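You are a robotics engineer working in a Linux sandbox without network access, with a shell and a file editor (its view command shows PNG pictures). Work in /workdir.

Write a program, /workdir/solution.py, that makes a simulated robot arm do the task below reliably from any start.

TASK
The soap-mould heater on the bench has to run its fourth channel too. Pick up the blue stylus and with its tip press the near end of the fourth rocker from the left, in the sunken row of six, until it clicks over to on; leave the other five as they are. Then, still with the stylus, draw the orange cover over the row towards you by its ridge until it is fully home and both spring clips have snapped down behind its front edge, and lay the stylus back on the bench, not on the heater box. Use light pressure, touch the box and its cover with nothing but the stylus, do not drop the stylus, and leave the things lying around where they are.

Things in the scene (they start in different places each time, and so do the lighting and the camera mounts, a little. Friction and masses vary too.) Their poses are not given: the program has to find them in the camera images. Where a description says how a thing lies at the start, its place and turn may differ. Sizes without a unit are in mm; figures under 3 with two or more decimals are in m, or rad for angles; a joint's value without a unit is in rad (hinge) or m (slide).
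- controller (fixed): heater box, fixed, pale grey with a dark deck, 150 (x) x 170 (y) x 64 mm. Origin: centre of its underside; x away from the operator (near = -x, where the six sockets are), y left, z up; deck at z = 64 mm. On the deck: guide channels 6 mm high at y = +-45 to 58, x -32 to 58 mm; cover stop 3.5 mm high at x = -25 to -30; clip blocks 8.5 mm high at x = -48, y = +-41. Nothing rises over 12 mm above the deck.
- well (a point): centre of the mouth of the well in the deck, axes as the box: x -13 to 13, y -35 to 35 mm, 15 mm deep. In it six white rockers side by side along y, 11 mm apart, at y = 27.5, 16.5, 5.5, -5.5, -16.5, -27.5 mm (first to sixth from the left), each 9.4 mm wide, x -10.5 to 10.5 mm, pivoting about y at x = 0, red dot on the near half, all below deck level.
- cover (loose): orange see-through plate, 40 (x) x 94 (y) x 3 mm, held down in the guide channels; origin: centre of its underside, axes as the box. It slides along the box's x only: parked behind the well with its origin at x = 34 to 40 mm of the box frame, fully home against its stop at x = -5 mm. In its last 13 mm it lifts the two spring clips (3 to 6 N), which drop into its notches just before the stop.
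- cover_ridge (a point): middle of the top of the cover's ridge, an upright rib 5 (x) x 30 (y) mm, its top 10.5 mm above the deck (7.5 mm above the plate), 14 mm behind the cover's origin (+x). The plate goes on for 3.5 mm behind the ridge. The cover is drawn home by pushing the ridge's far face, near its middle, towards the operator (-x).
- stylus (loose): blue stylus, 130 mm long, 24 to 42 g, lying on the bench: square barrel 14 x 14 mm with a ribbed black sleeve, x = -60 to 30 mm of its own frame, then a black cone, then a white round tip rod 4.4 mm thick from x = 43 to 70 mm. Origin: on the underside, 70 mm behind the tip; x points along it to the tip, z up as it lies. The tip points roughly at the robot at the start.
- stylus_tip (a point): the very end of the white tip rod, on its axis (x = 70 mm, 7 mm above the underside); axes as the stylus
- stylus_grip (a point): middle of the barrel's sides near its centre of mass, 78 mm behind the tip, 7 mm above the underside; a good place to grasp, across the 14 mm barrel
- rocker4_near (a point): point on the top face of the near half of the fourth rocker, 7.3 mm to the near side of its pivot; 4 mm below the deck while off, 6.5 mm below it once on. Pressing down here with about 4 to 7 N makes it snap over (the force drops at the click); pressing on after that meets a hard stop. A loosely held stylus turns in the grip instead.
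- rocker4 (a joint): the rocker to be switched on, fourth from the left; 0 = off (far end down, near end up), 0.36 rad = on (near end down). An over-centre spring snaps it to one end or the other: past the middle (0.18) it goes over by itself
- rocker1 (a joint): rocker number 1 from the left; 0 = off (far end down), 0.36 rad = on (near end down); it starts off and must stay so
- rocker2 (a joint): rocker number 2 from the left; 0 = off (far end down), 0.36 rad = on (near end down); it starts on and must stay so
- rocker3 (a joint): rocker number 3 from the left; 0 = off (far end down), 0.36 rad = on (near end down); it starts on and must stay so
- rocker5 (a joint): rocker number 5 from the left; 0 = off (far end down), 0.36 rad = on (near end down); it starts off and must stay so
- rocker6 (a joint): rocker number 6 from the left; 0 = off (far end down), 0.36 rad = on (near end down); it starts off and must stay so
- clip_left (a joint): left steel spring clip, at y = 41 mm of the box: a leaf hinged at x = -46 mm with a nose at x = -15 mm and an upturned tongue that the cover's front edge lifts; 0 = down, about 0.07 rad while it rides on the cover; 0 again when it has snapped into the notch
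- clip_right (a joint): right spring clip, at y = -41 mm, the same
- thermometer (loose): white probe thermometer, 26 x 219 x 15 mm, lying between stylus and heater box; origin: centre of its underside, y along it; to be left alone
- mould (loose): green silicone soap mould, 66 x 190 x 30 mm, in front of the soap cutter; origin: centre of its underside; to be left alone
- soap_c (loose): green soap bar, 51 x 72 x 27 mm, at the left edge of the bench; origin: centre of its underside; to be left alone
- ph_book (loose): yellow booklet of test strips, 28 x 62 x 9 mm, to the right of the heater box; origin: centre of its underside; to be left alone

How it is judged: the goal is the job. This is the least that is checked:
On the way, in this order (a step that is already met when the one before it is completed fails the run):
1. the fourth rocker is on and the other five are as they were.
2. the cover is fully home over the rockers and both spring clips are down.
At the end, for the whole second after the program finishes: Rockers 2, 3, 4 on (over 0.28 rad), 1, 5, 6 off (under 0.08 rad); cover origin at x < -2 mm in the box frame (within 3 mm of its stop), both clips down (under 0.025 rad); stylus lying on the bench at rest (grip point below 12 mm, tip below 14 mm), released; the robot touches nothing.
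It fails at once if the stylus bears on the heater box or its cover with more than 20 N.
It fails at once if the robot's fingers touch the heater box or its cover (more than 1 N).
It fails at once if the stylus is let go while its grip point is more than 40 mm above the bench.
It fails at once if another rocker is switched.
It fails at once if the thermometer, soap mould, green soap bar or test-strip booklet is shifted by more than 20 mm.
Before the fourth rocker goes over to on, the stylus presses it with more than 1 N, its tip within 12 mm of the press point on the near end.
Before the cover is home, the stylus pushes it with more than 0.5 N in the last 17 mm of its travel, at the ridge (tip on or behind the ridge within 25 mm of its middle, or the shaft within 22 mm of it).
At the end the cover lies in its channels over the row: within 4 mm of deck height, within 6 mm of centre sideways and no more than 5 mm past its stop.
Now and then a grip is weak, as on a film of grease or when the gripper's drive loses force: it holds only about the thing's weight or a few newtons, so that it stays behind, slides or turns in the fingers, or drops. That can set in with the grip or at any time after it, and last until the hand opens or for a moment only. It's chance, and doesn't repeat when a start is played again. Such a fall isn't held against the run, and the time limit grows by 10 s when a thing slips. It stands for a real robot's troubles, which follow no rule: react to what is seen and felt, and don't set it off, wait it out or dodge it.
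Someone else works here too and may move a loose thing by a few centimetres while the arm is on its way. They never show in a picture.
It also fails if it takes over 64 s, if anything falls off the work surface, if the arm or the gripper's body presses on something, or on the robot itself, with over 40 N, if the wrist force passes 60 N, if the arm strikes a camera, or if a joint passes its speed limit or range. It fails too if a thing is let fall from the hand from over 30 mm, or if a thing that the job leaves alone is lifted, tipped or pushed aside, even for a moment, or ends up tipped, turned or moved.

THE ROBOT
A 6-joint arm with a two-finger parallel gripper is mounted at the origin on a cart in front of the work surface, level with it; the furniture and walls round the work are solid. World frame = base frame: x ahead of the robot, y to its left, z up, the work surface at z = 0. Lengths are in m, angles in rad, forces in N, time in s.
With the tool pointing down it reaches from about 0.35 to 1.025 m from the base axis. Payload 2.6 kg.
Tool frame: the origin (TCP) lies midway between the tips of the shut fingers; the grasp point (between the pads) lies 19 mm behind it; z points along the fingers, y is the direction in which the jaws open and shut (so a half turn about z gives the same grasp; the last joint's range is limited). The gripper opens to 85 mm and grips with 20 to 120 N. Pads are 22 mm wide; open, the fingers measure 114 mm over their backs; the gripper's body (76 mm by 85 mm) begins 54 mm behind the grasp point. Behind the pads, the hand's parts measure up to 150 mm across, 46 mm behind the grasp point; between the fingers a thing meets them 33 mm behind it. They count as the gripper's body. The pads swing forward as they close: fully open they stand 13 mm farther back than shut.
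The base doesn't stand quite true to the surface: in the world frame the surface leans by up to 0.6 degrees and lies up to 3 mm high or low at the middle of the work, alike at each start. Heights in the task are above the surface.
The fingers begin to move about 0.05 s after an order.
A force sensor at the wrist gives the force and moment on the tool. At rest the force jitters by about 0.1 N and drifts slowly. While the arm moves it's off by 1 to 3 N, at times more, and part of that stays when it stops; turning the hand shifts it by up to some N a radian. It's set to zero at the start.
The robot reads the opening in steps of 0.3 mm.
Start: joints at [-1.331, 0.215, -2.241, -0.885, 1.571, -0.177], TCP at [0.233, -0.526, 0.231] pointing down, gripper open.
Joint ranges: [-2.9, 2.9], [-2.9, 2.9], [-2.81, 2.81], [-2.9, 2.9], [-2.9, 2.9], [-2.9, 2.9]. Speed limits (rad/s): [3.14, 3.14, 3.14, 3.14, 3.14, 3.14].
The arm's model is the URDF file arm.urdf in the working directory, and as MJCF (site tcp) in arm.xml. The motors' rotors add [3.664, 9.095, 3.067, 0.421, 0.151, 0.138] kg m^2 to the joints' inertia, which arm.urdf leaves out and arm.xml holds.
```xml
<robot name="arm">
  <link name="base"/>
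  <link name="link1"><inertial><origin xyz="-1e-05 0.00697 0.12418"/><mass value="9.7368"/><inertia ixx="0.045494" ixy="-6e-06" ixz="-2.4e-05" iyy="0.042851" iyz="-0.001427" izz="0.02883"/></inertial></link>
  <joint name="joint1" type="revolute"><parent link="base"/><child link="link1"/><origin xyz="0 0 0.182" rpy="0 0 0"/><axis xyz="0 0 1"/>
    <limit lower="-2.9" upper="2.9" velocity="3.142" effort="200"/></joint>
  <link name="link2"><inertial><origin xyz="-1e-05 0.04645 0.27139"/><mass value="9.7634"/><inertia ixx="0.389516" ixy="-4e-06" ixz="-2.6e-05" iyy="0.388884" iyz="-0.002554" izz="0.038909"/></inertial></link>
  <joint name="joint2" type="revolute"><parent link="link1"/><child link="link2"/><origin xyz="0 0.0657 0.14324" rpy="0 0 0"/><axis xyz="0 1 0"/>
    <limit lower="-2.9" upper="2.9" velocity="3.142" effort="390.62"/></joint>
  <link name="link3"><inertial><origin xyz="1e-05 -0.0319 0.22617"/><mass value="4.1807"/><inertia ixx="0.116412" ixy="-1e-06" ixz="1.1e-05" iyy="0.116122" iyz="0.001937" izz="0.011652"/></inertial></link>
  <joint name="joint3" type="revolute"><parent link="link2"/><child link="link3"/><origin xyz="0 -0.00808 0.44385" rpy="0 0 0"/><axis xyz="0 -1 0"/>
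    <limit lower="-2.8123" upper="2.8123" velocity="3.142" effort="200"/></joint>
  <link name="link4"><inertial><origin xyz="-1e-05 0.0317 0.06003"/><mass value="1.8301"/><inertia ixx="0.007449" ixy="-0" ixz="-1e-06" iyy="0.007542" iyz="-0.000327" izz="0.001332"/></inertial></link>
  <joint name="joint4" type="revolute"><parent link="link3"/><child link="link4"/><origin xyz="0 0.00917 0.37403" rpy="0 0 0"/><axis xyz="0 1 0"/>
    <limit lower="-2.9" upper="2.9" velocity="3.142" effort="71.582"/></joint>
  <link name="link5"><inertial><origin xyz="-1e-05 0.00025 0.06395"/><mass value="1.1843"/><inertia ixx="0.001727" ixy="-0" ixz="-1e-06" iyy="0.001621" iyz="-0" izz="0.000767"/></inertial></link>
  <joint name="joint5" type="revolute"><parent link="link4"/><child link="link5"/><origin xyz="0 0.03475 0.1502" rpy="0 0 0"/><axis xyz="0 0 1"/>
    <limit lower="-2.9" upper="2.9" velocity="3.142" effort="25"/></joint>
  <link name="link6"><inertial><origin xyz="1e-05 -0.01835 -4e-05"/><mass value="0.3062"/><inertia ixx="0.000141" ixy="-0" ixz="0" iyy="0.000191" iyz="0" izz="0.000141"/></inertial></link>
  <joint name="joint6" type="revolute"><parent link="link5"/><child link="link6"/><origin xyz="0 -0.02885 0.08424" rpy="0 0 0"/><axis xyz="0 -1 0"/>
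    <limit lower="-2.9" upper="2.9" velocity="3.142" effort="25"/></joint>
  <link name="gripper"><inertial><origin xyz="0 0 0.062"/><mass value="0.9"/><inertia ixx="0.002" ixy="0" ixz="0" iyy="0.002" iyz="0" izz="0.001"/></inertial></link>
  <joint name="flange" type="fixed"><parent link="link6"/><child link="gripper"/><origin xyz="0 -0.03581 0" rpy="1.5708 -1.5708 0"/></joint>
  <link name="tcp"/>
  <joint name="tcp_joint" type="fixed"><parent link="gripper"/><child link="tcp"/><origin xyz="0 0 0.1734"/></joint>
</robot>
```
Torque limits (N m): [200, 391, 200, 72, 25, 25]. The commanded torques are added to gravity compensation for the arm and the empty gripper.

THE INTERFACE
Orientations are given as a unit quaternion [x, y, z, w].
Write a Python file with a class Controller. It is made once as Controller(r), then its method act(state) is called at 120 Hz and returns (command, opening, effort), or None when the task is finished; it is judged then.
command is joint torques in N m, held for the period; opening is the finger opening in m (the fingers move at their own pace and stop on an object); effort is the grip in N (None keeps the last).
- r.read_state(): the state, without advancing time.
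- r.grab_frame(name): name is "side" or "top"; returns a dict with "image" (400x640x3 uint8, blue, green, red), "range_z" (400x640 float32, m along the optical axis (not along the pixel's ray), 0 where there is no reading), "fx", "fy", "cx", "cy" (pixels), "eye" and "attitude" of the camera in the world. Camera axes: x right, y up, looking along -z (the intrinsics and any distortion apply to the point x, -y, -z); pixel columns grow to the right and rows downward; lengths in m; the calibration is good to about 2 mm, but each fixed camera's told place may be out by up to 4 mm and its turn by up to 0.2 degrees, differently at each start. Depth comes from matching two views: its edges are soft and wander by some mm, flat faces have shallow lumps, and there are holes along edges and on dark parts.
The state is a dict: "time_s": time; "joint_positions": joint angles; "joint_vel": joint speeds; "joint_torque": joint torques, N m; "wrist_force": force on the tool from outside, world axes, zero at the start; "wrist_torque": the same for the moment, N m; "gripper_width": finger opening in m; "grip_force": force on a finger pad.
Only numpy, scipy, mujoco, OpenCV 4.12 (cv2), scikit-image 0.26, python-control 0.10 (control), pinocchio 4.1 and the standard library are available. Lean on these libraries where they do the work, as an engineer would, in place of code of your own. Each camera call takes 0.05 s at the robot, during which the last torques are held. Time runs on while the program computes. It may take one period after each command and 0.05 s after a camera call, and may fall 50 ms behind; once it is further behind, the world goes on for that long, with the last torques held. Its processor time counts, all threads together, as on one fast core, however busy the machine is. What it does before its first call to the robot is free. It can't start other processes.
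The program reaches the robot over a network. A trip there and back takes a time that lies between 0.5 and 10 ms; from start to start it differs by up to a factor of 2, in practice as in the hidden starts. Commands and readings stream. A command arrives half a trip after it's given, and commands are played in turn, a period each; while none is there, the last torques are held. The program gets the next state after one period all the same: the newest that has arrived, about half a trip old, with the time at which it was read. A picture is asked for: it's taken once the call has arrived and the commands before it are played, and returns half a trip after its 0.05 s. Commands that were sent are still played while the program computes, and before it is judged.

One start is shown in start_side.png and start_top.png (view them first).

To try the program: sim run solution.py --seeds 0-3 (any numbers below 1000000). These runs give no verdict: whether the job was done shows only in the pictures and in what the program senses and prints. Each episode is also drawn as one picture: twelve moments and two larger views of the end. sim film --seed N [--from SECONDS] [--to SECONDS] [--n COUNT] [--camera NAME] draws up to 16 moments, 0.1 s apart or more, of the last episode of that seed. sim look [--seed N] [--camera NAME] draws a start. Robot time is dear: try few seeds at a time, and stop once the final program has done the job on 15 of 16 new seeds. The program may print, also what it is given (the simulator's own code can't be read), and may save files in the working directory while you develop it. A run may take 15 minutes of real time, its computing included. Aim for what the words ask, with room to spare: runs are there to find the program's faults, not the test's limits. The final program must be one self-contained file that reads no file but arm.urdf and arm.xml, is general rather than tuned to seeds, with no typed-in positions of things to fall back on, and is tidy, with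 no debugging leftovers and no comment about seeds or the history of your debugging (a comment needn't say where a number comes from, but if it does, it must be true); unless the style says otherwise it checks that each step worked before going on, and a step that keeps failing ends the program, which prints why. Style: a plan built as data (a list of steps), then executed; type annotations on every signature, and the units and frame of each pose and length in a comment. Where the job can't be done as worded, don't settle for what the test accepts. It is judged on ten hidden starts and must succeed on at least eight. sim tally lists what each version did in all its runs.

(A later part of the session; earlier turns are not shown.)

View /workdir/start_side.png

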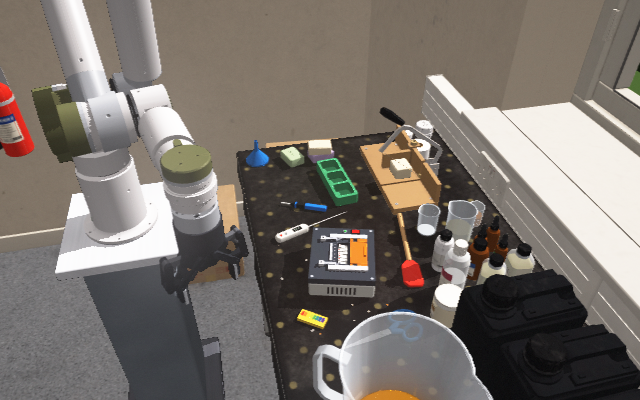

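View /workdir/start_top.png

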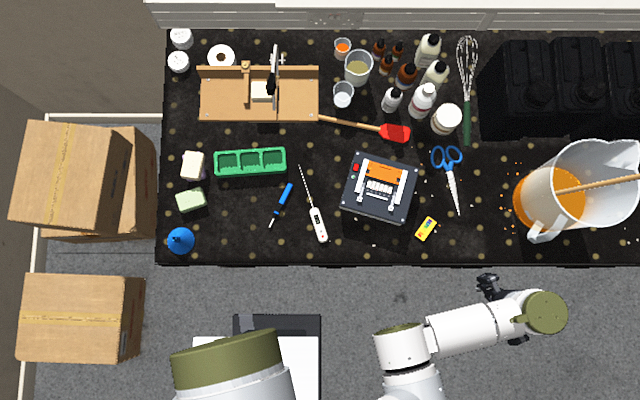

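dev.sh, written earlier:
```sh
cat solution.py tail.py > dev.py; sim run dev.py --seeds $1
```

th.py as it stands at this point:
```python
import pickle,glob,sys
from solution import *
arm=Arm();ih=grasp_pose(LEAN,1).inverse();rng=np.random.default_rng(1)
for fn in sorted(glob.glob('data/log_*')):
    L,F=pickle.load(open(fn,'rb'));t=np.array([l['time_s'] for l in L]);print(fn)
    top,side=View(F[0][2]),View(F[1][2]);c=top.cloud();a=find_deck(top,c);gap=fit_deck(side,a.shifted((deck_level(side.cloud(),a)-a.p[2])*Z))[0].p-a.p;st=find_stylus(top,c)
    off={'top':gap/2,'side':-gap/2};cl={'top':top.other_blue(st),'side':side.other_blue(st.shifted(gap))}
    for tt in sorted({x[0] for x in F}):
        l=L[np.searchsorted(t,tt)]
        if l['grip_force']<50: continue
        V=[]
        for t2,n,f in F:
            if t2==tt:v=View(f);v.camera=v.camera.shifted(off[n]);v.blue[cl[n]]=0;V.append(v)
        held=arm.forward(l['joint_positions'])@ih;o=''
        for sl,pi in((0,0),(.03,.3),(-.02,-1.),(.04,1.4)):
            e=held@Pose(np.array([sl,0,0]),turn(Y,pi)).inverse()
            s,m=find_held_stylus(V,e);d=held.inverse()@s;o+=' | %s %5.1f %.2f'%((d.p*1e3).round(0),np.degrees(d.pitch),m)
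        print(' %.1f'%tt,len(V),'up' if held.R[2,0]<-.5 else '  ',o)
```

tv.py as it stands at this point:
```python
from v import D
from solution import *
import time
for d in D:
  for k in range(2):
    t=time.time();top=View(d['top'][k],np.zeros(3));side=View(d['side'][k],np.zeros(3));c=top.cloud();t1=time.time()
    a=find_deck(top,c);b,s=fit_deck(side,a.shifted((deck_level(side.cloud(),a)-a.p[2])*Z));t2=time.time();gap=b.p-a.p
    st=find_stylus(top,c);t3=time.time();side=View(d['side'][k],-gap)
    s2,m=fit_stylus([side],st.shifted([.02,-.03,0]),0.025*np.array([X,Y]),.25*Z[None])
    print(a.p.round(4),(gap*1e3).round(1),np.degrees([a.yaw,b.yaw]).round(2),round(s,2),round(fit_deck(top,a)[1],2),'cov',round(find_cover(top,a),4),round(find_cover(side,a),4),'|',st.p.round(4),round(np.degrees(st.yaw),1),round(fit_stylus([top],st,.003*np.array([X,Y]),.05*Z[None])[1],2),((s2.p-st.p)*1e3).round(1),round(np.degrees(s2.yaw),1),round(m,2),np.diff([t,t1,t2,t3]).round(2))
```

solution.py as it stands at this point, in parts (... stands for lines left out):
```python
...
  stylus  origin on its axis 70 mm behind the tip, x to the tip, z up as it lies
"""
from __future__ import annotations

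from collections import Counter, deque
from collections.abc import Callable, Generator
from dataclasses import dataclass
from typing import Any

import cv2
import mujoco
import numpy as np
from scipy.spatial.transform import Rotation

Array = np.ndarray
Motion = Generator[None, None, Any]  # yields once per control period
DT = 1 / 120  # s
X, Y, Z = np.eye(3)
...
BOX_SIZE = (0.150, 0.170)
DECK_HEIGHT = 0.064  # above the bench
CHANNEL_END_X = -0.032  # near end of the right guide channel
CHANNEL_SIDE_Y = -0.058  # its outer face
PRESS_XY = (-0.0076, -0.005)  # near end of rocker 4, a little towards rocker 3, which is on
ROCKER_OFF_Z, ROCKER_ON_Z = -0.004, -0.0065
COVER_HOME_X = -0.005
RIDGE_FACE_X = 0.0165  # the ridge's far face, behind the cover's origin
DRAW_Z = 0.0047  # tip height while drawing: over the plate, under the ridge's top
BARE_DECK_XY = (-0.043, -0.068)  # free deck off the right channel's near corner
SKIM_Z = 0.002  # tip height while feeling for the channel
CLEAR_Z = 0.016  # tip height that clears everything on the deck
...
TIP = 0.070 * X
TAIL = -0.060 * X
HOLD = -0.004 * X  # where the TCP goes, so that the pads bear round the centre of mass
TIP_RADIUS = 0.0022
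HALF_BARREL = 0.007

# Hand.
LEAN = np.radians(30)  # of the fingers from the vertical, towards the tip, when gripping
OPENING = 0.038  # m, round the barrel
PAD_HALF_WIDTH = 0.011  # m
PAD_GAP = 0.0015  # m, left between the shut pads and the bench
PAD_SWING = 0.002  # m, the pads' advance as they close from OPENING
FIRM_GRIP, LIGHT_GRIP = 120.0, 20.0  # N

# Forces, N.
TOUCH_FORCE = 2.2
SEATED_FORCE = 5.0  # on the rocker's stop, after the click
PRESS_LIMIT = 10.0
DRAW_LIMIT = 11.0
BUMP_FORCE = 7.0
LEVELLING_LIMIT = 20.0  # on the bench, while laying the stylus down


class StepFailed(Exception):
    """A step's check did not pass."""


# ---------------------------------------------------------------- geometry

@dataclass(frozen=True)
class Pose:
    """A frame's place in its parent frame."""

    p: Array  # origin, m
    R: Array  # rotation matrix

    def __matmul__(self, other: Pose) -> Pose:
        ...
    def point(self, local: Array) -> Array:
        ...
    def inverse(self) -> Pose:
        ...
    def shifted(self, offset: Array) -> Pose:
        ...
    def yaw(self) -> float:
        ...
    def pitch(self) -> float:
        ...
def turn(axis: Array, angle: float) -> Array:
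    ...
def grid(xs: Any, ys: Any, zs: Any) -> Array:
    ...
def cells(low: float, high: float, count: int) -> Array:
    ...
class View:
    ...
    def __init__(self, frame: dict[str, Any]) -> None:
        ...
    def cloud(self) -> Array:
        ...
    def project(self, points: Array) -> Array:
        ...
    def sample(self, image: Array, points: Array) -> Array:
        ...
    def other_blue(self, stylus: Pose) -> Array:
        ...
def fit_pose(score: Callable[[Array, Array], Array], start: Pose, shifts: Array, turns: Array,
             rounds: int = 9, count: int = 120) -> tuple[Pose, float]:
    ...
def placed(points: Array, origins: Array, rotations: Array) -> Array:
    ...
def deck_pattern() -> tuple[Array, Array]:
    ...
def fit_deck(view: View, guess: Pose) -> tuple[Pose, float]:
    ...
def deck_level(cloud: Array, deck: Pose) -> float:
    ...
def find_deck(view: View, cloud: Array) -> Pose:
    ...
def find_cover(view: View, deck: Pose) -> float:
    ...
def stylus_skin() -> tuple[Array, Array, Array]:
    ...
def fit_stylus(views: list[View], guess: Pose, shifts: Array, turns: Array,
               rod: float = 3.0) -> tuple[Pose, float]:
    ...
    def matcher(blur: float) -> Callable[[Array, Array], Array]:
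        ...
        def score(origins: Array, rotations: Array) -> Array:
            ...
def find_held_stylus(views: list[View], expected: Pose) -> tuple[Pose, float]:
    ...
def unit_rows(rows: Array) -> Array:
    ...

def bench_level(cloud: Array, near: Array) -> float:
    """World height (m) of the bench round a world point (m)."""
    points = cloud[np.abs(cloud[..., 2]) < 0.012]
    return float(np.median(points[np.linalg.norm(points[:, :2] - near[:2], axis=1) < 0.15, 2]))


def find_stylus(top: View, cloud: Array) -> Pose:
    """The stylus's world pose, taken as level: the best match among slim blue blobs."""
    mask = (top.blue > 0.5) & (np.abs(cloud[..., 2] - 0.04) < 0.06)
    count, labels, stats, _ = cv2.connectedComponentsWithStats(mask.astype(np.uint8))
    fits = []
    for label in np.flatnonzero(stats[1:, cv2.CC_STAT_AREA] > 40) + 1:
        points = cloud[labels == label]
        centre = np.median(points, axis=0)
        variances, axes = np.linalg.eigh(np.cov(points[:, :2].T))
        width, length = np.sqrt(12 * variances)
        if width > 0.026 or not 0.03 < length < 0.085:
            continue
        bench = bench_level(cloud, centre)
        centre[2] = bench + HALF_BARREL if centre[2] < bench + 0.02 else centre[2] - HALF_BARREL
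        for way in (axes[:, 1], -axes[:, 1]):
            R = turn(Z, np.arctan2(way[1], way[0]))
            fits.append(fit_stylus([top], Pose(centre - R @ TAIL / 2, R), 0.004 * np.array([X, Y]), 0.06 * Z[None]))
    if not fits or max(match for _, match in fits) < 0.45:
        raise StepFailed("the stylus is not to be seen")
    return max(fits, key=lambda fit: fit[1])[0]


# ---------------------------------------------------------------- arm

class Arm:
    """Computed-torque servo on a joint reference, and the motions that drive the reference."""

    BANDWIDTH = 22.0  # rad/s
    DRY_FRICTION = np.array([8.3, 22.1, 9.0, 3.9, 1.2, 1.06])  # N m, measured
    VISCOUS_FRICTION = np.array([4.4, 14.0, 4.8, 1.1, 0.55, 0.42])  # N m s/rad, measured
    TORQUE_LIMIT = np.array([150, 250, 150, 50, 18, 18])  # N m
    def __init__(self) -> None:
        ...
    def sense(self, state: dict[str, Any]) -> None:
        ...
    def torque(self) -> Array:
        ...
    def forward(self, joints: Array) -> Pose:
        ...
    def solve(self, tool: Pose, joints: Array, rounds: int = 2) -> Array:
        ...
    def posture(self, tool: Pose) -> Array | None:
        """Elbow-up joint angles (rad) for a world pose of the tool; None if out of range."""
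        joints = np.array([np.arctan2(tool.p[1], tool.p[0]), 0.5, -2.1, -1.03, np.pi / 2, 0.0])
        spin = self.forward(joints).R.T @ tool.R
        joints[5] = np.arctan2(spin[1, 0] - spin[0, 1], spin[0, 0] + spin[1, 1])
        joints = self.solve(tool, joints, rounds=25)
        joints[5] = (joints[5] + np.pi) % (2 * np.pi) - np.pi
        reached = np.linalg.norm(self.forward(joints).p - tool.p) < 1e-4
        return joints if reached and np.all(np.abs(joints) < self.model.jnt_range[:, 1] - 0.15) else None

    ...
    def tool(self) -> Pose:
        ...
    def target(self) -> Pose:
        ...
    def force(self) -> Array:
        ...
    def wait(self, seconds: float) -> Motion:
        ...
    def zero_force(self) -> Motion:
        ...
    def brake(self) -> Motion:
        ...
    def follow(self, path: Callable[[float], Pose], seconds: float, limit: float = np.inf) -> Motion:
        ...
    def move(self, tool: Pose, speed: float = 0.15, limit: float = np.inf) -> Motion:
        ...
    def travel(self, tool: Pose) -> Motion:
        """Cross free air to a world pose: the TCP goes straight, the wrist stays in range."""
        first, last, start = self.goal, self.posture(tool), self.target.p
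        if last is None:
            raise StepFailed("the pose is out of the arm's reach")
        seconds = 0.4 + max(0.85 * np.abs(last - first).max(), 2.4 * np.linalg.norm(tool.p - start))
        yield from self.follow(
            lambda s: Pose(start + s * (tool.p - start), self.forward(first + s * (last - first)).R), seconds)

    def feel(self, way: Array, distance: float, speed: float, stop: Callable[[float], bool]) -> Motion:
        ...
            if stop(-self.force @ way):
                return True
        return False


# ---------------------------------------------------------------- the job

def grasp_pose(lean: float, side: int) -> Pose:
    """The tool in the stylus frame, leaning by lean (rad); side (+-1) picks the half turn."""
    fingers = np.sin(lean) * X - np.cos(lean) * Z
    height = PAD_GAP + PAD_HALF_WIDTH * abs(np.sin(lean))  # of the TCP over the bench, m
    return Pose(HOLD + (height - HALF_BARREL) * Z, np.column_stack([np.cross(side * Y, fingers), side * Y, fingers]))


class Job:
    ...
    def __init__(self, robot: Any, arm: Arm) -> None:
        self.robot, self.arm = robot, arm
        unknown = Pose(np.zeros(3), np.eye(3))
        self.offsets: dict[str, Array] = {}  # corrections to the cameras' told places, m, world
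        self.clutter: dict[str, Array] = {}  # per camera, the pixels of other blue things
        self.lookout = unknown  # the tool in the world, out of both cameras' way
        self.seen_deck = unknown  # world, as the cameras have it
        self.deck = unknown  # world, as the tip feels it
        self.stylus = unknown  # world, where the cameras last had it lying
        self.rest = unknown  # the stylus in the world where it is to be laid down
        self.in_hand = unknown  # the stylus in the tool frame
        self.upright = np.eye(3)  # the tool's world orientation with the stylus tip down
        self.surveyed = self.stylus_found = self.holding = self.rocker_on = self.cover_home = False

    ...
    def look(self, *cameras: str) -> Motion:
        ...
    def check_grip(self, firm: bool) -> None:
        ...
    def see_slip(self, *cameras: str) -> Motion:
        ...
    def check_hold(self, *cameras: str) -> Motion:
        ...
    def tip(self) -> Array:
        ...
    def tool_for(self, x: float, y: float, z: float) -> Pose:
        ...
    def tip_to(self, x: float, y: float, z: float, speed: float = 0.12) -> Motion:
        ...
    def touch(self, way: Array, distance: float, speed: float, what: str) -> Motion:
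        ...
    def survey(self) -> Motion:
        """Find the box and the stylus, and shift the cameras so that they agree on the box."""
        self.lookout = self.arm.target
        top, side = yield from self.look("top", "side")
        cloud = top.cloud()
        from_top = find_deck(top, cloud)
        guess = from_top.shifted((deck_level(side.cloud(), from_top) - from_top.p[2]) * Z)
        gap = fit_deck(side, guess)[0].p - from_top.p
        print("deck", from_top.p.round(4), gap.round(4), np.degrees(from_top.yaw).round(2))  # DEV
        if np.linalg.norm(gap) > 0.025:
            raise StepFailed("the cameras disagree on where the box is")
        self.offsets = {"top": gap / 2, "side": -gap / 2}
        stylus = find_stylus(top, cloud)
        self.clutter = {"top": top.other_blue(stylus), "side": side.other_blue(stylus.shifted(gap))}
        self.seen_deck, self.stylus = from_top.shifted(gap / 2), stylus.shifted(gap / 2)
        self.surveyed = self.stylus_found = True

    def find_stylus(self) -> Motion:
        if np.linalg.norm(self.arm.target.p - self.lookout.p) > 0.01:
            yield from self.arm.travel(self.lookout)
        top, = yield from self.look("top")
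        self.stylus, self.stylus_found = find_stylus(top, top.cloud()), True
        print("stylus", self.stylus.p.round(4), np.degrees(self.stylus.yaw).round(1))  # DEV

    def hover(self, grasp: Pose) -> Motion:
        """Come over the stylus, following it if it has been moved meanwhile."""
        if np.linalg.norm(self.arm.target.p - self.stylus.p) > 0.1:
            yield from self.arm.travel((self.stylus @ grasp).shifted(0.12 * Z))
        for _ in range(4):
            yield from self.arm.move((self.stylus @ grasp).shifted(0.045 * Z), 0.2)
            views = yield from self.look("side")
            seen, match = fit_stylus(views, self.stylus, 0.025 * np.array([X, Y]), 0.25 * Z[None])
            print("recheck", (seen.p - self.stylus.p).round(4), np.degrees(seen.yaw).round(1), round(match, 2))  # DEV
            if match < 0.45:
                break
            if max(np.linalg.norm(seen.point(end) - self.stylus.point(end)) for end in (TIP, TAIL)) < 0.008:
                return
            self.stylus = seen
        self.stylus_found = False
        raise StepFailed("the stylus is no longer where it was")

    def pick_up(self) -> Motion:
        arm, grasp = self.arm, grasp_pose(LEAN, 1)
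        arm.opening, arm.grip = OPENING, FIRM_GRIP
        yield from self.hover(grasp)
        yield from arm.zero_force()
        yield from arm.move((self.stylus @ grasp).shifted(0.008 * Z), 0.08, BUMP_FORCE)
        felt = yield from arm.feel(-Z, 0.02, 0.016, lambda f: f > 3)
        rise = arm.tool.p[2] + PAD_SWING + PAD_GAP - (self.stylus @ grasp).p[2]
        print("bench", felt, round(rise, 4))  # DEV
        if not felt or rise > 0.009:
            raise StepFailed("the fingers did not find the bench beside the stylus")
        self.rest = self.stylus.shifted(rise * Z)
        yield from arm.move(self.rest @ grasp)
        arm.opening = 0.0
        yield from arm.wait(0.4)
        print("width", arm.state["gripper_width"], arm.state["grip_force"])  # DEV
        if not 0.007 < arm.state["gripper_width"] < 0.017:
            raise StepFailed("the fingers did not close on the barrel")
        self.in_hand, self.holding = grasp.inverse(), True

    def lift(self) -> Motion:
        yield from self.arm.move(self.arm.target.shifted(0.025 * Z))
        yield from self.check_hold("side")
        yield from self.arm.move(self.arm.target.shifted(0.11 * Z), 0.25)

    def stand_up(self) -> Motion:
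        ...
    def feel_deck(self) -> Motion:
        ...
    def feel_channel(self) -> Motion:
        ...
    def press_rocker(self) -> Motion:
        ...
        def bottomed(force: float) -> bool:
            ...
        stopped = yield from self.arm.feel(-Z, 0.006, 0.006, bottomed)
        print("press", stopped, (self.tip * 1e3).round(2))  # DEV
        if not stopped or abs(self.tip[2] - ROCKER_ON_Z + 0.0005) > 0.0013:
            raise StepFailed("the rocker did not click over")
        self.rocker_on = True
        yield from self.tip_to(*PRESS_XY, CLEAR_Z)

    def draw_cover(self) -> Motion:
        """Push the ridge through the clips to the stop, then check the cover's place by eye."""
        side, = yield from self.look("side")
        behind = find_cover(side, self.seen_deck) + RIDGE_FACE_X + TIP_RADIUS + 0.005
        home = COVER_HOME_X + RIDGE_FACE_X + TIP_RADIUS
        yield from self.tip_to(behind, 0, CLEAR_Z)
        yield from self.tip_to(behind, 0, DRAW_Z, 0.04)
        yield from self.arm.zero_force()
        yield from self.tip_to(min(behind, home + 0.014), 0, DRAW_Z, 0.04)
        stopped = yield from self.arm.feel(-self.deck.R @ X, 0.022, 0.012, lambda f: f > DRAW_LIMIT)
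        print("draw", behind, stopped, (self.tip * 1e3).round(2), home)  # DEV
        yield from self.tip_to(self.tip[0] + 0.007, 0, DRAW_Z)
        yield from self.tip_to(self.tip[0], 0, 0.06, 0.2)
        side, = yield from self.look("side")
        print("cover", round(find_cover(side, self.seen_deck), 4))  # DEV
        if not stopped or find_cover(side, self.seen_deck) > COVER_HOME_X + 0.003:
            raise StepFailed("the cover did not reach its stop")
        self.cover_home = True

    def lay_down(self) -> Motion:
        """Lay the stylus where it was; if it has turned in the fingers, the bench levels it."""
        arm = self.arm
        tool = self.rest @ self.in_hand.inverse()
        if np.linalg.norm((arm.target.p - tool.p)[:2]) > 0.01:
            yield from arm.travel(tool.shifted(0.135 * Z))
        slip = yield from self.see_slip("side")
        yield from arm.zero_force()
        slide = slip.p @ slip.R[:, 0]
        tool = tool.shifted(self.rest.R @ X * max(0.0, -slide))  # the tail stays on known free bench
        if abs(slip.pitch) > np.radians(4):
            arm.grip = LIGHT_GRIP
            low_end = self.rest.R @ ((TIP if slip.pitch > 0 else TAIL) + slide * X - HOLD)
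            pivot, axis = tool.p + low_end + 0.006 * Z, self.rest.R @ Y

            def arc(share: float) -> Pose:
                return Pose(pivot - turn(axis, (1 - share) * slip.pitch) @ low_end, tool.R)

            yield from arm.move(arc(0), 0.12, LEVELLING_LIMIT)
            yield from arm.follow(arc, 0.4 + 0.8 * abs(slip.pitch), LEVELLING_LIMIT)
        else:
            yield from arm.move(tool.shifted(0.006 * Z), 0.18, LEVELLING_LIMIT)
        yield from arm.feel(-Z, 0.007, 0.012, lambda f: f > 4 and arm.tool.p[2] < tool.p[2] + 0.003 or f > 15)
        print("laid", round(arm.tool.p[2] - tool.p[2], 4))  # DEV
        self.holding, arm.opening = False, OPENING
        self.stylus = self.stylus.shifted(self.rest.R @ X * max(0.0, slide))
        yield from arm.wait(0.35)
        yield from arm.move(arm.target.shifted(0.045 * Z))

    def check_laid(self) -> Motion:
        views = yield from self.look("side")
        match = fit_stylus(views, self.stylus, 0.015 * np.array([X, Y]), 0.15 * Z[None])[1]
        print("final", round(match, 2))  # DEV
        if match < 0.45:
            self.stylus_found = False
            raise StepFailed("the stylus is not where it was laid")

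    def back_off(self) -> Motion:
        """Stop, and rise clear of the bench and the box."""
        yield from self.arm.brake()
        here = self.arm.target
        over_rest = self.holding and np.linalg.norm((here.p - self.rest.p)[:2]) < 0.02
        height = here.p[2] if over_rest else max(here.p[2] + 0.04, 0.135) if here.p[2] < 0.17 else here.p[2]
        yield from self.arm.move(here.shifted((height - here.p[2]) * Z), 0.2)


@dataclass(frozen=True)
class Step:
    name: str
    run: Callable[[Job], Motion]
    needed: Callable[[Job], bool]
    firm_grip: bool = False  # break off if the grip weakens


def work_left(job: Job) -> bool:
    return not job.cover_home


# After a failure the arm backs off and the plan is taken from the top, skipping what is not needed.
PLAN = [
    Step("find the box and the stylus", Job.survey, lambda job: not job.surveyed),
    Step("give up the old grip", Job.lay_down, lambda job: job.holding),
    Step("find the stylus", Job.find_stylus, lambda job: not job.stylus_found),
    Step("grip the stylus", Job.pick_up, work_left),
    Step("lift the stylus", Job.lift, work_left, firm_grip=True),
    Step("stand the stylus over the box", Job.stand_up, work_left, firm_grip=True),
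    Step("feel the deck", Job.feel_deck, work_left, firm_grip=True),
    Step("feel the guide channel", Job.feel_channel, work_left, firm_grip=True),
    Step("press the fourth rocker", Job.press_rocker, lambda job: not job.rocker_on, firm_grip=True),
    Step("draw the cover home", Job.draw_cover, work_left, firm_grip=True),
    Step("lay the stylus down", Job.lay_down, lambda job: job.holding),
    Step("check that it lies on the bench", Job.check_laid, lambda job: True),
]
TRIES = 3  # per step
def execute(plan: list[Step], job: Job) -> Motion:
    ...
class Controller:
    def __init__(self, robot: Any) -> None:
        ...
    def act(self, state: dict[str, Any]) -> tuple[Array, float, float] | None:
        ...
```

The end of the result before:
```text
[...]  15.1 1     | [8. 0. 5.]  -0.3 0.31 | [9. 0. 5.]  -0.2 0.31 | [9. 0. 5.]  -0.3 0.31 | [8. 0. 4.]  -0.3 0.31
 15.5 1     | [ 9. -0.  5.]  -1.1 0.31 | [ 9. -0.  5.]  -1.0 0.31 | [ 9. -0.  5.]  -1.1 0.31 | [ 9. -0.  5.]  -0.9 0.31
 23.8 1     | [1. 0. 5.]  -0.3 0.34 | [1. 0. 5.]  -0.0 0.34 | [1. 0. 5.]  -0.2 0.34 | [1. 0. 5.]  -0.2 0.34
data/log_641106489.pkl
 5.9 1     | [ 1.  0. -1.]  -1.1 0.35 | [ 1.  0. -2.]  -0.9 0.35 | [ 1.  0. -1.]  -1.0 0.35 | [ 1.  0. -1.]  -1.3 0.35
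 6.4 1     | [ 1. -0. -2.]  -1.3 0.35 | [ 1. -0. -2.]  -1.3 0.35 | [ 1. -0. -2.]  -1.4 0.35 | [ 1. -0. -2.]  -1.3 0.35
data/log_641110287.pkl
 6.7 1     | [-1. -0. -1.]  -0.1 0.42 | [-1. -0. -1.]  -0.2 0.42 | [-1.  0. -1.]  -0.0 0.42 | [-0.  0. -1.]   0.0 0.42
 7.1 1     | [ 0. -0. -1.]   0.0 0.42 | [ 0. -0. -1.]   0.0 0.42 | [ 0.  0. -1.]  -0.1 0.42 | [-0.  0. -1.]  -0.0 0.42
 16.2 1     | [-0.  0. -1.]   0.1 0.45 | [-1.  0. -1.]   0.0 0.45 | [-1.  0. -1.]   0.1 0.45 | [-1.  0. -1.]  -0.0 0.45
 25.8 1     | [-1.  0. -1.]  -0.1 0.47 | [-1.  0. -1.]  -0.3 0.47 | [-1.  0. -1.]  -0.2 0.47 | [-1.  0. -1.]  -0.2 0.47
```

```bash
cd /workdir; cat > ed.py <<'E'
s=open('solution.py').read()
def rep(a,b):
    global s
    assert s.count(a)==1,(s.count(a),a)
    s=s.replace(a,b)
def between(a,b,new):
    global s
    i=s.index(a);j=s.index(b,i);s=s[:i]+new+s[j:]
between("def find_stylus(top","# ---------------------------------------------------------------- arm",'''def settle(top: View, cloud: Array, level: Pose) -> Pose:
    """Give a level world pose of the stylus the height and slope that the depth along it shows."""
    along = cells(-0.055, 0.025, 24)
    heights = top.sample(cloud[..., 2].astype(np.float32), level.point(grid(along, 0, HALF_BARREL))[None])[0]
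    known = np.isfinite(heights)
    resting = bench_level(cloud, level.p) + HALF_BARREL
    if known.sum() < 8 or np.median(heights[known]) < resting + 0.013:
        return level.shifted((resting - level.p[2]) * Z)
    slope, height = np.polyfit(along[known], heights[known], 1)
    return Pose(np.r_[level.p[:2], height - HALF_BARREL], level.R @ turn(Y, -np.arctan(slope)))


def find_stylus(top: View, cloud: Array) -> Pose:
    """The stylus's world pose: the best match among the slim blue blobs."""
    mask = (top.blue > 0.5) & (np.abs(cloud[..., 2] - 0.04) < 0.06)
    _, labels, stats, _ = cv2.connectedComponentsWithStats(mask.astype(np.uint8))
    search = 0.004 * np.array([X, Y]), 0.06 * Z[None]
    fits = []
    for label in np.flatnonzero(stats[1:, cv2.CC_STAT_AREA] > 40) + 1:
        points = cloud[labels == label]
        variances, axes = np.linalg.eigh(np.cov(points[:, :2].T))
        width, length = np.sqrt(12 * variances)
        if width < 0.026 and 0.03 < length < 0.085:
            centre = np.median(points, axis=0) - HALF_BARREL * Z
            for way in (axes[:, 1], -axes[:, 1]):
                R = turn(Z, np.arctan2(way[1], way[0]))
                fits.append(fit_stylus([top], Pose(centre - R @ TAIL / 2, R), *search))
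    if not fits or max(match for _, match in fits) < 0.45:
        raise StepFailed("the stylus is not to be seen")
    level = max(fits, key=lambda fit: fit[1])[0]
    return fit_stylus([top], settle(top, cloud, level), *search)[0]


def hand_is_clear(top: View, cloud: Array, tool: Pose) -> bool:
    """Whether the opened hand at a world pose stays above all that the top camera sees."""
    across = cells(-1, 1, 7)
    fingers = grid(0.014 * across, [-0.034, -0.027, -0.020, 0.020, 0.027, 0.034], 0)
    links = grid(0.018 * across, [-0.050, -0.040, 0.040, 0.050], -0.038)
    body = grid(0.045 * across, 0.085 * cells(-1, 1, 13), -0.062)
    points = tool.point(np.vstack([fingers, links, body]))
    ground = cv2.medianBlur(np.nan_to_num(cloud[..., 2]).astype(np.float32), 3)
    return bool(np.all(top.sample(ground, points[None])[0] < points[:, 2] + 0.003))


''')
between("def grasp_pose","class Job",'''def grasp_pose(lean: float, hold: Array) -> Pose:
    """The tool in the stylus frame: TCP at hold (m), fingers leaning by lean (rad) towards the tip."""
    fingers = np.sin(lean) * X - np.cos(lean) * Z
    return Pose(hold, np.column_stack([np.cross(Y, fingers), Y, fingers]))


# The working grasp: the pads' lower corners just clear the bench.
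GRASP = grasp_pose(LEAN, HOLD + (PAD_GAP + PAD_HALF_WIDTH * np.sin(LEAN) - HALF_BARREL) * Z)


''')
rep("        self.surveyed = self.stylus_found = self.holding = self.rocker_on = self.cover_home = False\n",
"""        self.surveyed = self.stylus_found = self.astray = self.holding = False
        self.rocker_on = self.cover_home = False
""")
rep("        self.surveyed = self.stylus_found = True\n","        self.rest = self.stylus\n        self.surveyed = self.stylus_found = True\n")
between("    def find_stylus(self)","    def lift(self)",'''    def find_again(self) -> Motion:
        """Look for a lost stylus; it is astray if it cannot be used, or left, as it lies."""
        yield from self.arm.travel(self.lookout)
        top, = yield from self.look("top")
        cloud = top.cloud()
        self.stylus, self.stylus_found = find_stylus(top, cloud), True
        on_bench = self.stylus.p[2] < bench_level(cloud, self.stylus.p) + HALF_BARREL + 0.002
        from_rest = self.rest.inverse() @ self.stylus
        handy = np.linalg.norm(from_rest.p) < 0.07 and abs(from_rest.yaw) < 0.6
        self.astray = not (on_bench and (handy or self.cover_home))
        print("stylus", self.stylus.p.round(4), np.degrees([self.stylus.yaw, self.stylus.pitch]).round(1), self.astray)  # DEV

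    def close_on_barrel(self, grasp: Pose) -> Motion:
        """Shut the fingers on the stylus; grasp is the tool's pose in the stylus frame."""
        self.arm.opening = 0.0
        yield from self.arm.wait(0.4)
        print("width", self.arm.state["gripper_width"], self.arm.state["grip_force"])  # DEV
        if not 0.007 < self.arm.state["gripper_width"] < 0.021:
            self.arm.opening, self.stylus_found = OPENING, False
            raise StepFailed("the fingers did not close on the barrel")
        self.in_hand, self.holding = grasp.inverse(), True

    def fetch(self) -> Motion:
        """Pick up a stray stylus by the top of its barrel, clear of whatever it lies on."""
        arm = self.arm
        top, = yield from self.look("top")
        cloud = top.cloud()
        self.stylus_found = False  # a failure from here on calls for a new look
        depth = 0.009 if self.stylus.p[2] < self.rest.p[2] + 0.02 else 0.005  # m, of the pinch
        for along, twist in product((-0.008, -0.028, 0.012, -0.048), (0.0, 0.3, -0.3)):
            grasp = grasp_pose(0.0, along * X + (HALF_BARREL - depth) * Z)
            tool = self.stylus @ Pose(np.zeros(3), turn(Z, twist)) @ grasp
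            if arm.posture(tool) is not None and hand_is_clear(top, cloud, tool):
                break
        else:
            raise StepFailed("there is no room for the fingers round the stylus")
        up = -tool.R[:, 2]
        arm.opening, arm.grip = 0.0, 2 * LIGHT_GRIP
        yield from arm.travel(tool.shifted((CARRY_Z - tool.p[2]) * Z))
        yield from arm.zero_force()
        yield from arm.move(tool.shifted((depth + 0.010) * up), 0.15, BUMP_FORCE)
        if not (yield from arm.feel(-up, 0.018, 0.014, lambda f: f > TOUCH_FORCE)):
            raise StepFailed("the fingertips did not feel the stylus")
        on_top = tool.shifted((arm.tool.p - tool.p) @ up * up)
        print("fetch", along, twist, depth, (on_top.p - tool.p) @ up)  # DEV
        yield from arm.move(on_top.shifted(0.003 * up))
        arm.opening = OPENING
        yield from arm.wait(0.3)
        yield from arm.move(on_top.shifted(-depth * up), 0.04, TOUCH_FORCE)
        yield from self.close_on_barrel(grasp)
        self.stylus, self.stylus_found, self.astray = self.rest, True, False
        yield from arm.move(arm.target.shifted((CARRY_Z - arm.target.p[2]) * Z))

    def hover(self) -> Motion:
        """Come over the stylus, following it if it has been moved meanwhile."""
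        if np.linalg.norm(self.arm.target.p - self.stylus.p) > 0.1:
            yield from self.arm.travel((self.stylus @ GRASP).shifted(0.12 * Z))
        for _ in range(4):
            yield from self.arm.move((self.stylus @ GRASP).shifted(0.045 * Z), 0.2)
            views = yield from self.look("side")
            seen, match = fit_stylus(views, self.stylus, 0.025 * np.array([X, Y]), 0.25 * Z[None])
            print("recheck", (seen.p - self.stylus.p).round(4), np.degrees(seen.yaw).round(1), round(match, 2))  # DEV
            if match < 0.6:
                break
            if max(np.linalg.norm(seen.point(end) - self.stylus.point(end)) for end in (TIP, TAIL)) < 0.007:
                return
            self.stylus = seen
        self.stylus_found = False
        raise StepFailed("the stylus is no longer where it was")

    def pick_up(self) -> Motion:
        """Feel for the bench with the fingers astride the barrel, then take the working grasp."""
        arm = self.arm
        arm.opening, arm.grip = OPENING, FIRM_GRIP
        yield from self.hover()
        tool = self.stylus @ GRASP
        yield from arm.zero_force()
        yield from arm.move(tool.shifted(0.008 * Z), 0.08, BUMP_FORCE)
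        felt = yield from arm.feel(-Z, 0.02, 0.016, lambda f: f > 3)
        rise = arm.tool.p[2] + PAD_SWING + PAD_GAP - tool.p[2]
        print("bench", felt, round(rise, 4))  # DEV
        if not felt or rise > 0.009:
            raise StepFailed("the fingers did not find the bench beside the stylus")
        self.rest = self.stylus.shifted(rise * Z)
        yield from arm.move(self.rest @ GRASP)
        yield from self.close_on_barrel(GRASP)

''')
between("    def draw_cover","@dataclass(frozen=True)\nclass Step",'''    def draw_cover(self) -> Motion:
        """Push the ridge through the clips to the stop, then check the cover's place by eye."""
        side, = yield from self.look("side")
        behind = find_cover(side, self.seen_deck) + RIDGE_FACE_X + TIP_RADIUS + 0.005
        home = COVER_HOME_X + RIDGE_FACE_X + TIP_RADIUS
        yield from self.tip_to(behind, 0, CLEAR_Z)
        yield from self.tip_to(behind, 0, DRAW_Z, 0.04)
        yield from self.arm.zero_force()
        yield from self.tip_to(min(behind, home + 0.014), 0, DRAW_Z, 0.04)
        stopped = yield from self.arm.feel(-self.deck.R @ X, 0.022, 0.012, lambda f: f > DRAW_LIMIT)
        print("draw", round(behind, 4), stopped, (self.tip * 1e3).round(2))  # DEV
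        free = self.tip[0] + 0.007
        yield from self.tip_to(free, 0, DRAW_Z)
        side, = yield from self.look("side")
        print("cover", round(find_cover(side, self.seen_deck), 4))  # DEV
        if not stopped or find_cover(side, self.seen_deck) > COVER_HOME_X + 0.0035:
            raise StepFailed("the cover did not reach its stop")
        self.cover_home = True
        yield from self.tip_to(free, 0, 0.06, 0.2)

    def level_out(self, tool: Pose, low_end: Array, pitch: float) -> Motion:
        """Stand a tilted stylus on its low end and swing it down flat, ending just over tool (world).

        low_end is that end's offset from the TCP once flat (m, world); pitch is the tilt (rad).
        """
        arm = self.arm
        arm.grip = LIGHT_GRIP

        def arc(share: float, gap: float) -> Pose:
            swung = turn(self.rest.R @ Y, (1 - share) * pitch) @ low_end
            return tool.shifted(low_end - swung + gap * Z)

        yield from arm.move(arc(0, 0.010), 0.12, BENCH_LIMIT)
        yield from arm.feel(-Z, 0.013, 0.02, lambda f: f > TOUCH_FORCE)
        first = arm.target.p[2] - arc(0, 0).p[2]
        yield from arm.follow(lambda s: arc(s, first + s * (0.005 - first)), 0.4 + 0.8 * abs(pitch), BENCH_LIMIT)

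    def lay_down(self) -> Motion:
        """Lay the stylus where it was taken from, however it now sits in the fingers."""
        arm = self.arm
        tool = self.rest @ self.in_hand.inverse()
        if np.linalg.norm((arm.target.p - tool.p)[:2]) > 0.01:
            yield from arm.travel(tool.shifted((CARRY_Z - tool.p[2]) * Z))
        slip = yield from self.see_slip("side")
        yield from arm.zero_force()
        along, slide = self.rest.R @ X, slip.p @ slip.R[:, 0]
        tool = tool.shifted(along * max(0.0, -slide))  # keeps the tail on bench known to be free
        if abs(slip.pitch) > np.radians(5):
            end = TIP if slip.pitch > 0 else TAIL
            yield from self.level_out(tool, along * (end[0] + slide - HOLD[0]), slip.pitch)
        else:
            yield from arm.move(tool.shifted(0.006 * Z), 0.18, BENCH_LIMIT)
        yield from arm.feel(-Z, 0.008, 0.012, lambda f: f > (4 if arm.tool.p[2] < tool.p[2] + 0.003 else 15))
        print("laid", round(arm.tool.p[2] - tool.p[2], 4))  # DEV
        if abs((yield from self.see_slip("side")).pitch) > np.radians(20):
            raise StepFailed("the stylus is not lying flat")
        self.holding, arm.opening = False, OPENING
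        self.stylus = self.stylus.shifted(along * max(0.0, slide))
        yield from arm.wait(0.35)
        yield from arm.move(arm.target.shifted(0.045 * Z))

    def check_laid(self) -> Motion:
        views = yield from self.look("side")
        match = fit_stylus(views, self.stylus, 0.015 * np.array([X, Y]), 0.15 * Z[None])[1]
        print("final", round(match, 2))  # DEV
        if match < 0.6:
            self.stylus_found = False
            raise StepFailed("the stylus is not where it was laid")

    def back_off(self) -> Motion:
        """Stop, and rise high enough to cross the box, with room for a stylus that hangs low."""
        yield from self.arm.brake()
        here = self.arm.target
        if np.linalg.norm((here.p - self.rest.p)[:2]) > 0.08:
            height = CARRY_Z + 0.06 * self.holding
        else:
            height = 0.05 if self.stylus_found else CARRY_Z
        if here.p[2] < height:
            yield from self.arm.move(here.shifted((height - here.p[2]) * Z), 0.2)


''')
rep('''    Step("find the stylus", Job.find_stylus, lambda job: not job.stylus_found),
''','''    Step("find the stylus again", Job.find_again, lambda job: not job.stylus_found),
    Step("fetch the stray stylus", Job.fetch, lambda job: job.astray),
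    Step("bring it back to its place", Job.lay_down, lambda job: job.holding),
''')
rep('''Job.check_laid, lambda job: True)''','''Job.check_laid, lambda job: job.just_laid)''')
rep("self.rocker_on = self.cover_home = False","self.rocker_on = self.cover_home = self.just_laid = False")
rep("self.holding, arm.opening = False, OPENING","self.holding, self.just_laid, arm.opening = False, True, OPENING")
rep("        self.in_hand, self.holding = grasp.inverse(), True","        self.in_hand, self.holding, self.just_laid = grasp.inverse(), True, False")
rep('''        views = yield from self.look("side")
        match = fit''','''        self.just_laid = False
        views = yield from self.look("side")
        match = fit''')
rep("LEVELLING_LIMIT = 20.0  # on the bench, while laying the stylus down","BENCH_LIMIT = 20.0  # while laying the stylus down\nTRAVEL_LIMIT = 20.0  # well above the sensor's error in fast moves")
rep("(last - first)).R), seconds)","(last - first)).R),\n            seconds, TRAVEL_LIMIT)")
rep("FIRM_GRIP, LIGHT_GRIP =","CARRY_Z = 0.15  # m, world height of the TCP when crossing the bench\nFIRM_GRIP, LIGHT_GRIP =")
rep("from typing","from itertools import product\nfrom typing")
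rep("self.model.jnt_range[:, 1] - 0.15","self.model.jnt_range[:, 1] - 0.1")
open('solution.py','w').write(s)
E
python ed.py; sed -i 's/grasp_pose(LEAN,1)/GRASP/' th.py; sed -i 's/,np.zeros(3))/)/g; s/side=View(d\[.side.\]\[k\],-gap)/side.camera=side.camera.shifted(-gap)/' tv.py; python tv.py | cut -d'|' -f2 && sh dev.sh 1-4
```

```text
 [0.5162 0.0915 0.0095] -179.8 1.08 [-1.6 -3.7  0. ] 179.6 1.07 [0.02 0.04 0.06]
 [0.5162 0.0914 0.0095] -179.9 1.08 [-1.5 -2.8  0. ] 179.7 1.07 [0.01 0.04 0.06]
 [0.4332 0.1192 0.0136] -158.0 0.97 [-1.8  0.7  0. ] -158.1 1.01 [0.01 0.03 0.06]
 [0.4333 0.1194 0.0137] -158.1 0.97 [-2.   0.5  0. ] -158.4 1.01 [0.01 0.04 0.06]
 [0.4832 0.0722 0.0135] 172.5 1.03 [-0.1 -0.1  0. ] 171.4 1.12 [0.01 0.03 0.06]
 [0.4831 0.0722 0.0138] 172.4 1.03 [-0. -1.  0.] 171.6 1.11 [0.01 0.03 0.06]
 [0.4486 0.1281 0.0078] -165.3 1.03 [-0.2 -2.1  0. ] -166.5 1.0 [0.01 0.03 0.06]
 [0.4487 0.1282 0.0076] -165.4 1.03 [-0.3 -2.7  0. ] -166.5 1.0 [0.01 0.03 0.05]
 [0.485  0.0873 0.0063] -150.8 0.99 [-3.  -0.9  0. ] -150.8 0.88 [0.01 0.03 0.06]
 [0.4849 0.0872 0.0066] -150.8 0.99 [-2.8  0.6  0. ] -150.8 0.88 [0.01 0.03 0.06]
 [0.4299 0.1165 0.0032] -173.5 1.04 [-1.3 -1.1  0. ] -174.5 1.01 [0.01 0.03 0.06]
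 [0.43   0.1165 0.0029] -173.4 1.04 [-1.4 -1.3  0. ] -173.8 1.02 [0.01 0.03 0.06]
seed 1: ran (30.17 s, 0.58 s of it while the program computed)
  peaks (forces smoothed over 0.04 s; joint_speed as a share of its limit): {'wrist_N': 10.84, 'joint_speed': 0.78}
  printed:
    data/log_824931701.pkl
      0.0 s  find the box and the stylus
    deck [ 0.5104 -0.3116  0.0623] [ 0.0052 -0.002  -0.001 ] 1.3
      0.1 s  grip the stylus
    recheck [-0.0002 -0.0025  0.    ] -166.5 1.0
    bench True 0.0019
    width 0.010079999999999999 118.37535027880222
      5.4 s  lift the stylus
    in hand [ 0.0005 -0.     -0.0015] -0.9 0.35
      6.8 s  stand the stylus over the box
    in hand [0.0073 0.0001 0.0044] -1.8 0.36
      8.9 s  feel the deck
    touch the deck [-43.01 -68.17  -2.66]
     11.4 s  feel the guide channel
    touch the channel's end [-33.67 -55.66   2.04]
    touch the channel's side [-15.33 -58.78   2.23]
     15.0 s  press the fourth rocker
    touch the rocker [-7.51 -5.37 -3.89]
    press True [-7.7  -5.36 -6.93]
     18.3 s  draw the cover home
    draw 0.0595 True [1.006e+01 1.000e-02 5.770e+00]
    cover -0.0046
     23.8 s  lay the stylus down
    in hand [ 0.0015 -0.     -0.0007] -1.4 0.31
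    laid 0.0003
    in hand [ 0.0001 -0.     -0.0018] -0.9 0.36
     28.6 s  check that it lies on the bench
    final 1.01
    Done: the fourth rocker is on, the cover is home and the stylus is on the bench.
seed 2: ran (30.88 s, 0.53 s of it while the program computed)
  peaks (forces smoothed over 0.04 s; joint_speed as a share of its limit): {'wrist_N': 11.11, 'joint_speed': 0.73}; upsets: ['stylus was moved 19 mm at 1.7 s']
  printed:
    data/log_824949957.pkl
      0.0 s  find the box and the stylus
    deck [ 0.4718 -0.3811  0.0676] [-0.0012  0.0042 -0.0014] -25.89
      0.1 s  grip the stylus
    recheck [ 0.0146 -0.0094  0.    ] -158.1 0.98
    recheck [0. 0. 0.] -158.1 0.97
    bench True -0.0035
    width 0.010079999999999999 118.27012882567942
      6.2 s  lift the stylus
    in hand [0.0006 0.     0.0048] -0.5 0.32
      7.6 s  stand the stylus over the box
    in hand [ 0.0031 -0.0013  0.0046] -2.2 0.43
      9.4 s  feel the deck
    touch the deck [-42.83 -68.15  -3.32]
     12.0 s  feel the guide channel
    touch the channel's end [-33.   -55.6    1.88]
    touch the channel's side [-15.17 -59.53   2.23]
     15.5 s  press the fourth rocker
    touch the rocker [-7.24 -5.26 -4.25]
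    press True [-7.59 -5.41 -7.11]
     18.9 s  draw the cover home
    draw 0.0624 True [9.61 0.19 5.88]
    cover -0.0038
     24.5 s  lay the stylus down
    in hand [0.0024 0.     0.0049] -1.0 0.27
    laid 0.0003
    in hand [0.0008 0.     0.0047] -0.1 0.33
     29.4 s  check that it lies on the bench
    final 0.98
    Done: the fourth rocker is on, the cover is home and the stylus is on the bench.
seed 3: stopped at 31.02 s: the arm or the gripper's body pressed on something with over 40 N (arm wrist2 on soap_cutter_c8) (31.02 s, 0.65 s of it while the program computed)
  peaks (forces smoothed over 0.04 s; joint_speed as a share of its limit): {'wrist_N': 6.88, 'joint_speed': 0.54}; upsets: ['stylus was moved 25 mm at 1.4 s']
  printed:
    data/log_824945782.pkl
      0.0 s  find the box and the stylus
    deck [ 0.5198 -0.2516  0.0706] [ 0.0026  0.0029 -0.0068] -21.89
      0.1 s  grip the stylus
    recheck [-0.0121  0.0199  0.    ] 169.4 1.05
    recheck [-0.0001  0.0002  0.    ] 169.6 1.0
    bench True -0.001
    width 0.010079999999999999 118.12012885260629
      6.0 s  lift the stylus
    in hand [-0.0005  0.     -0.0013] 0.2 0.43
      7.4 s  stand the stylus over the box
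    in hand [ 0.0046 -0.0016 -0.0134] 17.4 0.32
      9.1 s  failed: the stylus has shifted in the fingers
      9.7 s  give up the old grip
    in hand [ 0.0002  0.     -0.0015] -1.4 0.38
    laid 0.0003
    in hand [ 0.0002 -0.     -0.0028] -0.0 0.44
     14.3 s  grip the stylus
    recheck [-0.0007 -0.005   0.    ] 169.6 0.96
    bench True -0.001
    width 0.010079999999999999 118.29074922425207
     17.2 s  lift the stylus
    in hand [-0.0007  0.     -0.0013] 0.1 0.43
     18.6 s  stand the stylus over the box
    in hand [ 0.003  -0.0019  0.0003] -1.1 0.4
     20.3 s  feel the deck
    touch the deck [-42.75 -68.06  -3.04]
     22.9 s  feel the guide channel
    touch the channel's end [-33.24 -55.65   1.97]
    touch the channel's side [-15.06 -59.21   2.08]
     26.4 s  press the fourth rocker
    touch the rocker [-7.12 -5.33 -4.09]
    press True [-7.66 -5.28 -7.14]
     29.7 s  draw the cover home
seed 4: ran (36.41 s, 0.65 s of it while the program computed)
  peaks (forces smoothed over 0.04 s; joint_speed as a share of its limit): {'wrist_N': 10.99, 'joint_speed': 0.56}
  printed:
    data/log_824963983.pkl
      0.0 s  find the box and the stylus
    deck [ 0.5266 -0.3567  0.0614] [0.0042 0.0016 0.0005] -26.21
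      0.1 s  grip the stylus
    recheck [-0.0029  0.0008  0.    ] -150.9 0.9
    bench True 0.0025
    width 0.010079999999999999 118.21576838381588
      5.3 s  lift the stylus
      5.4 s  failed: the grip has gone weak
      5.9 s  give up the old grip
    in hand [0.0051 0.     0.0012] -1.0 0.17
    laid -0.002
    in hand [0.0039 0.     0.0019] -2.0 0.14
      8.6 s  grip the stylus
    recheck [0.0009 0.0049 0.    ] -151.1 0.9
    bench True 0.0025
    width 0.010079999999999999 118.24060034472495
     11.3 s  lift the stylus
    in hand [-0.0025  0.      0.0001] -1.1 0.26
     12.7 s  stand the stylus over the box
    in hand [-0.0002  0.0023  0.0009] -1.2 0.36
     14.7 s  feel the deck
    touch the deck [-42.74 -68.13  -2.8 ]
     17.3 s  feel the guide channel
    touch the channel's end [-32.93 -55.75   1.84]
    touch the channel's side [-15.06 -59.23   2.11]
     20.8 s  press the fourth rocker
    touch the rocker [-7.1  -5.28 -4.24]
    press True [-7.36 -5.52 -7.15]
     24.2 s  draw the cover home
    draw 0.0621 True [ 1.032e+01 -1.000e-02  5.960e+00]
    cover -0.0045
     29.7 s  lay the stylus down
    in hand [-0.0019 -0.     -0.0001] -0.1 0.26
    laid 0.0003
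    in hand [-0.0014 -0.      0.    ] -1.5 0.26
     34.9 s  check that it lies on the bench
    final 0.94
    Done: the fourth rocker is on, the cover is home and the stylus is on the bench.
seed 1 drawn, picture: /workdir/pics/film_16_1.png
seed 2 drawn, picture: /workdir/pics/film_16_2.png
seed 3 drawn, picture: /workdir/pics/film_16_3.png
seed 4 drawn, picture: /workdir/pics/film_16_4.png
4 run
```

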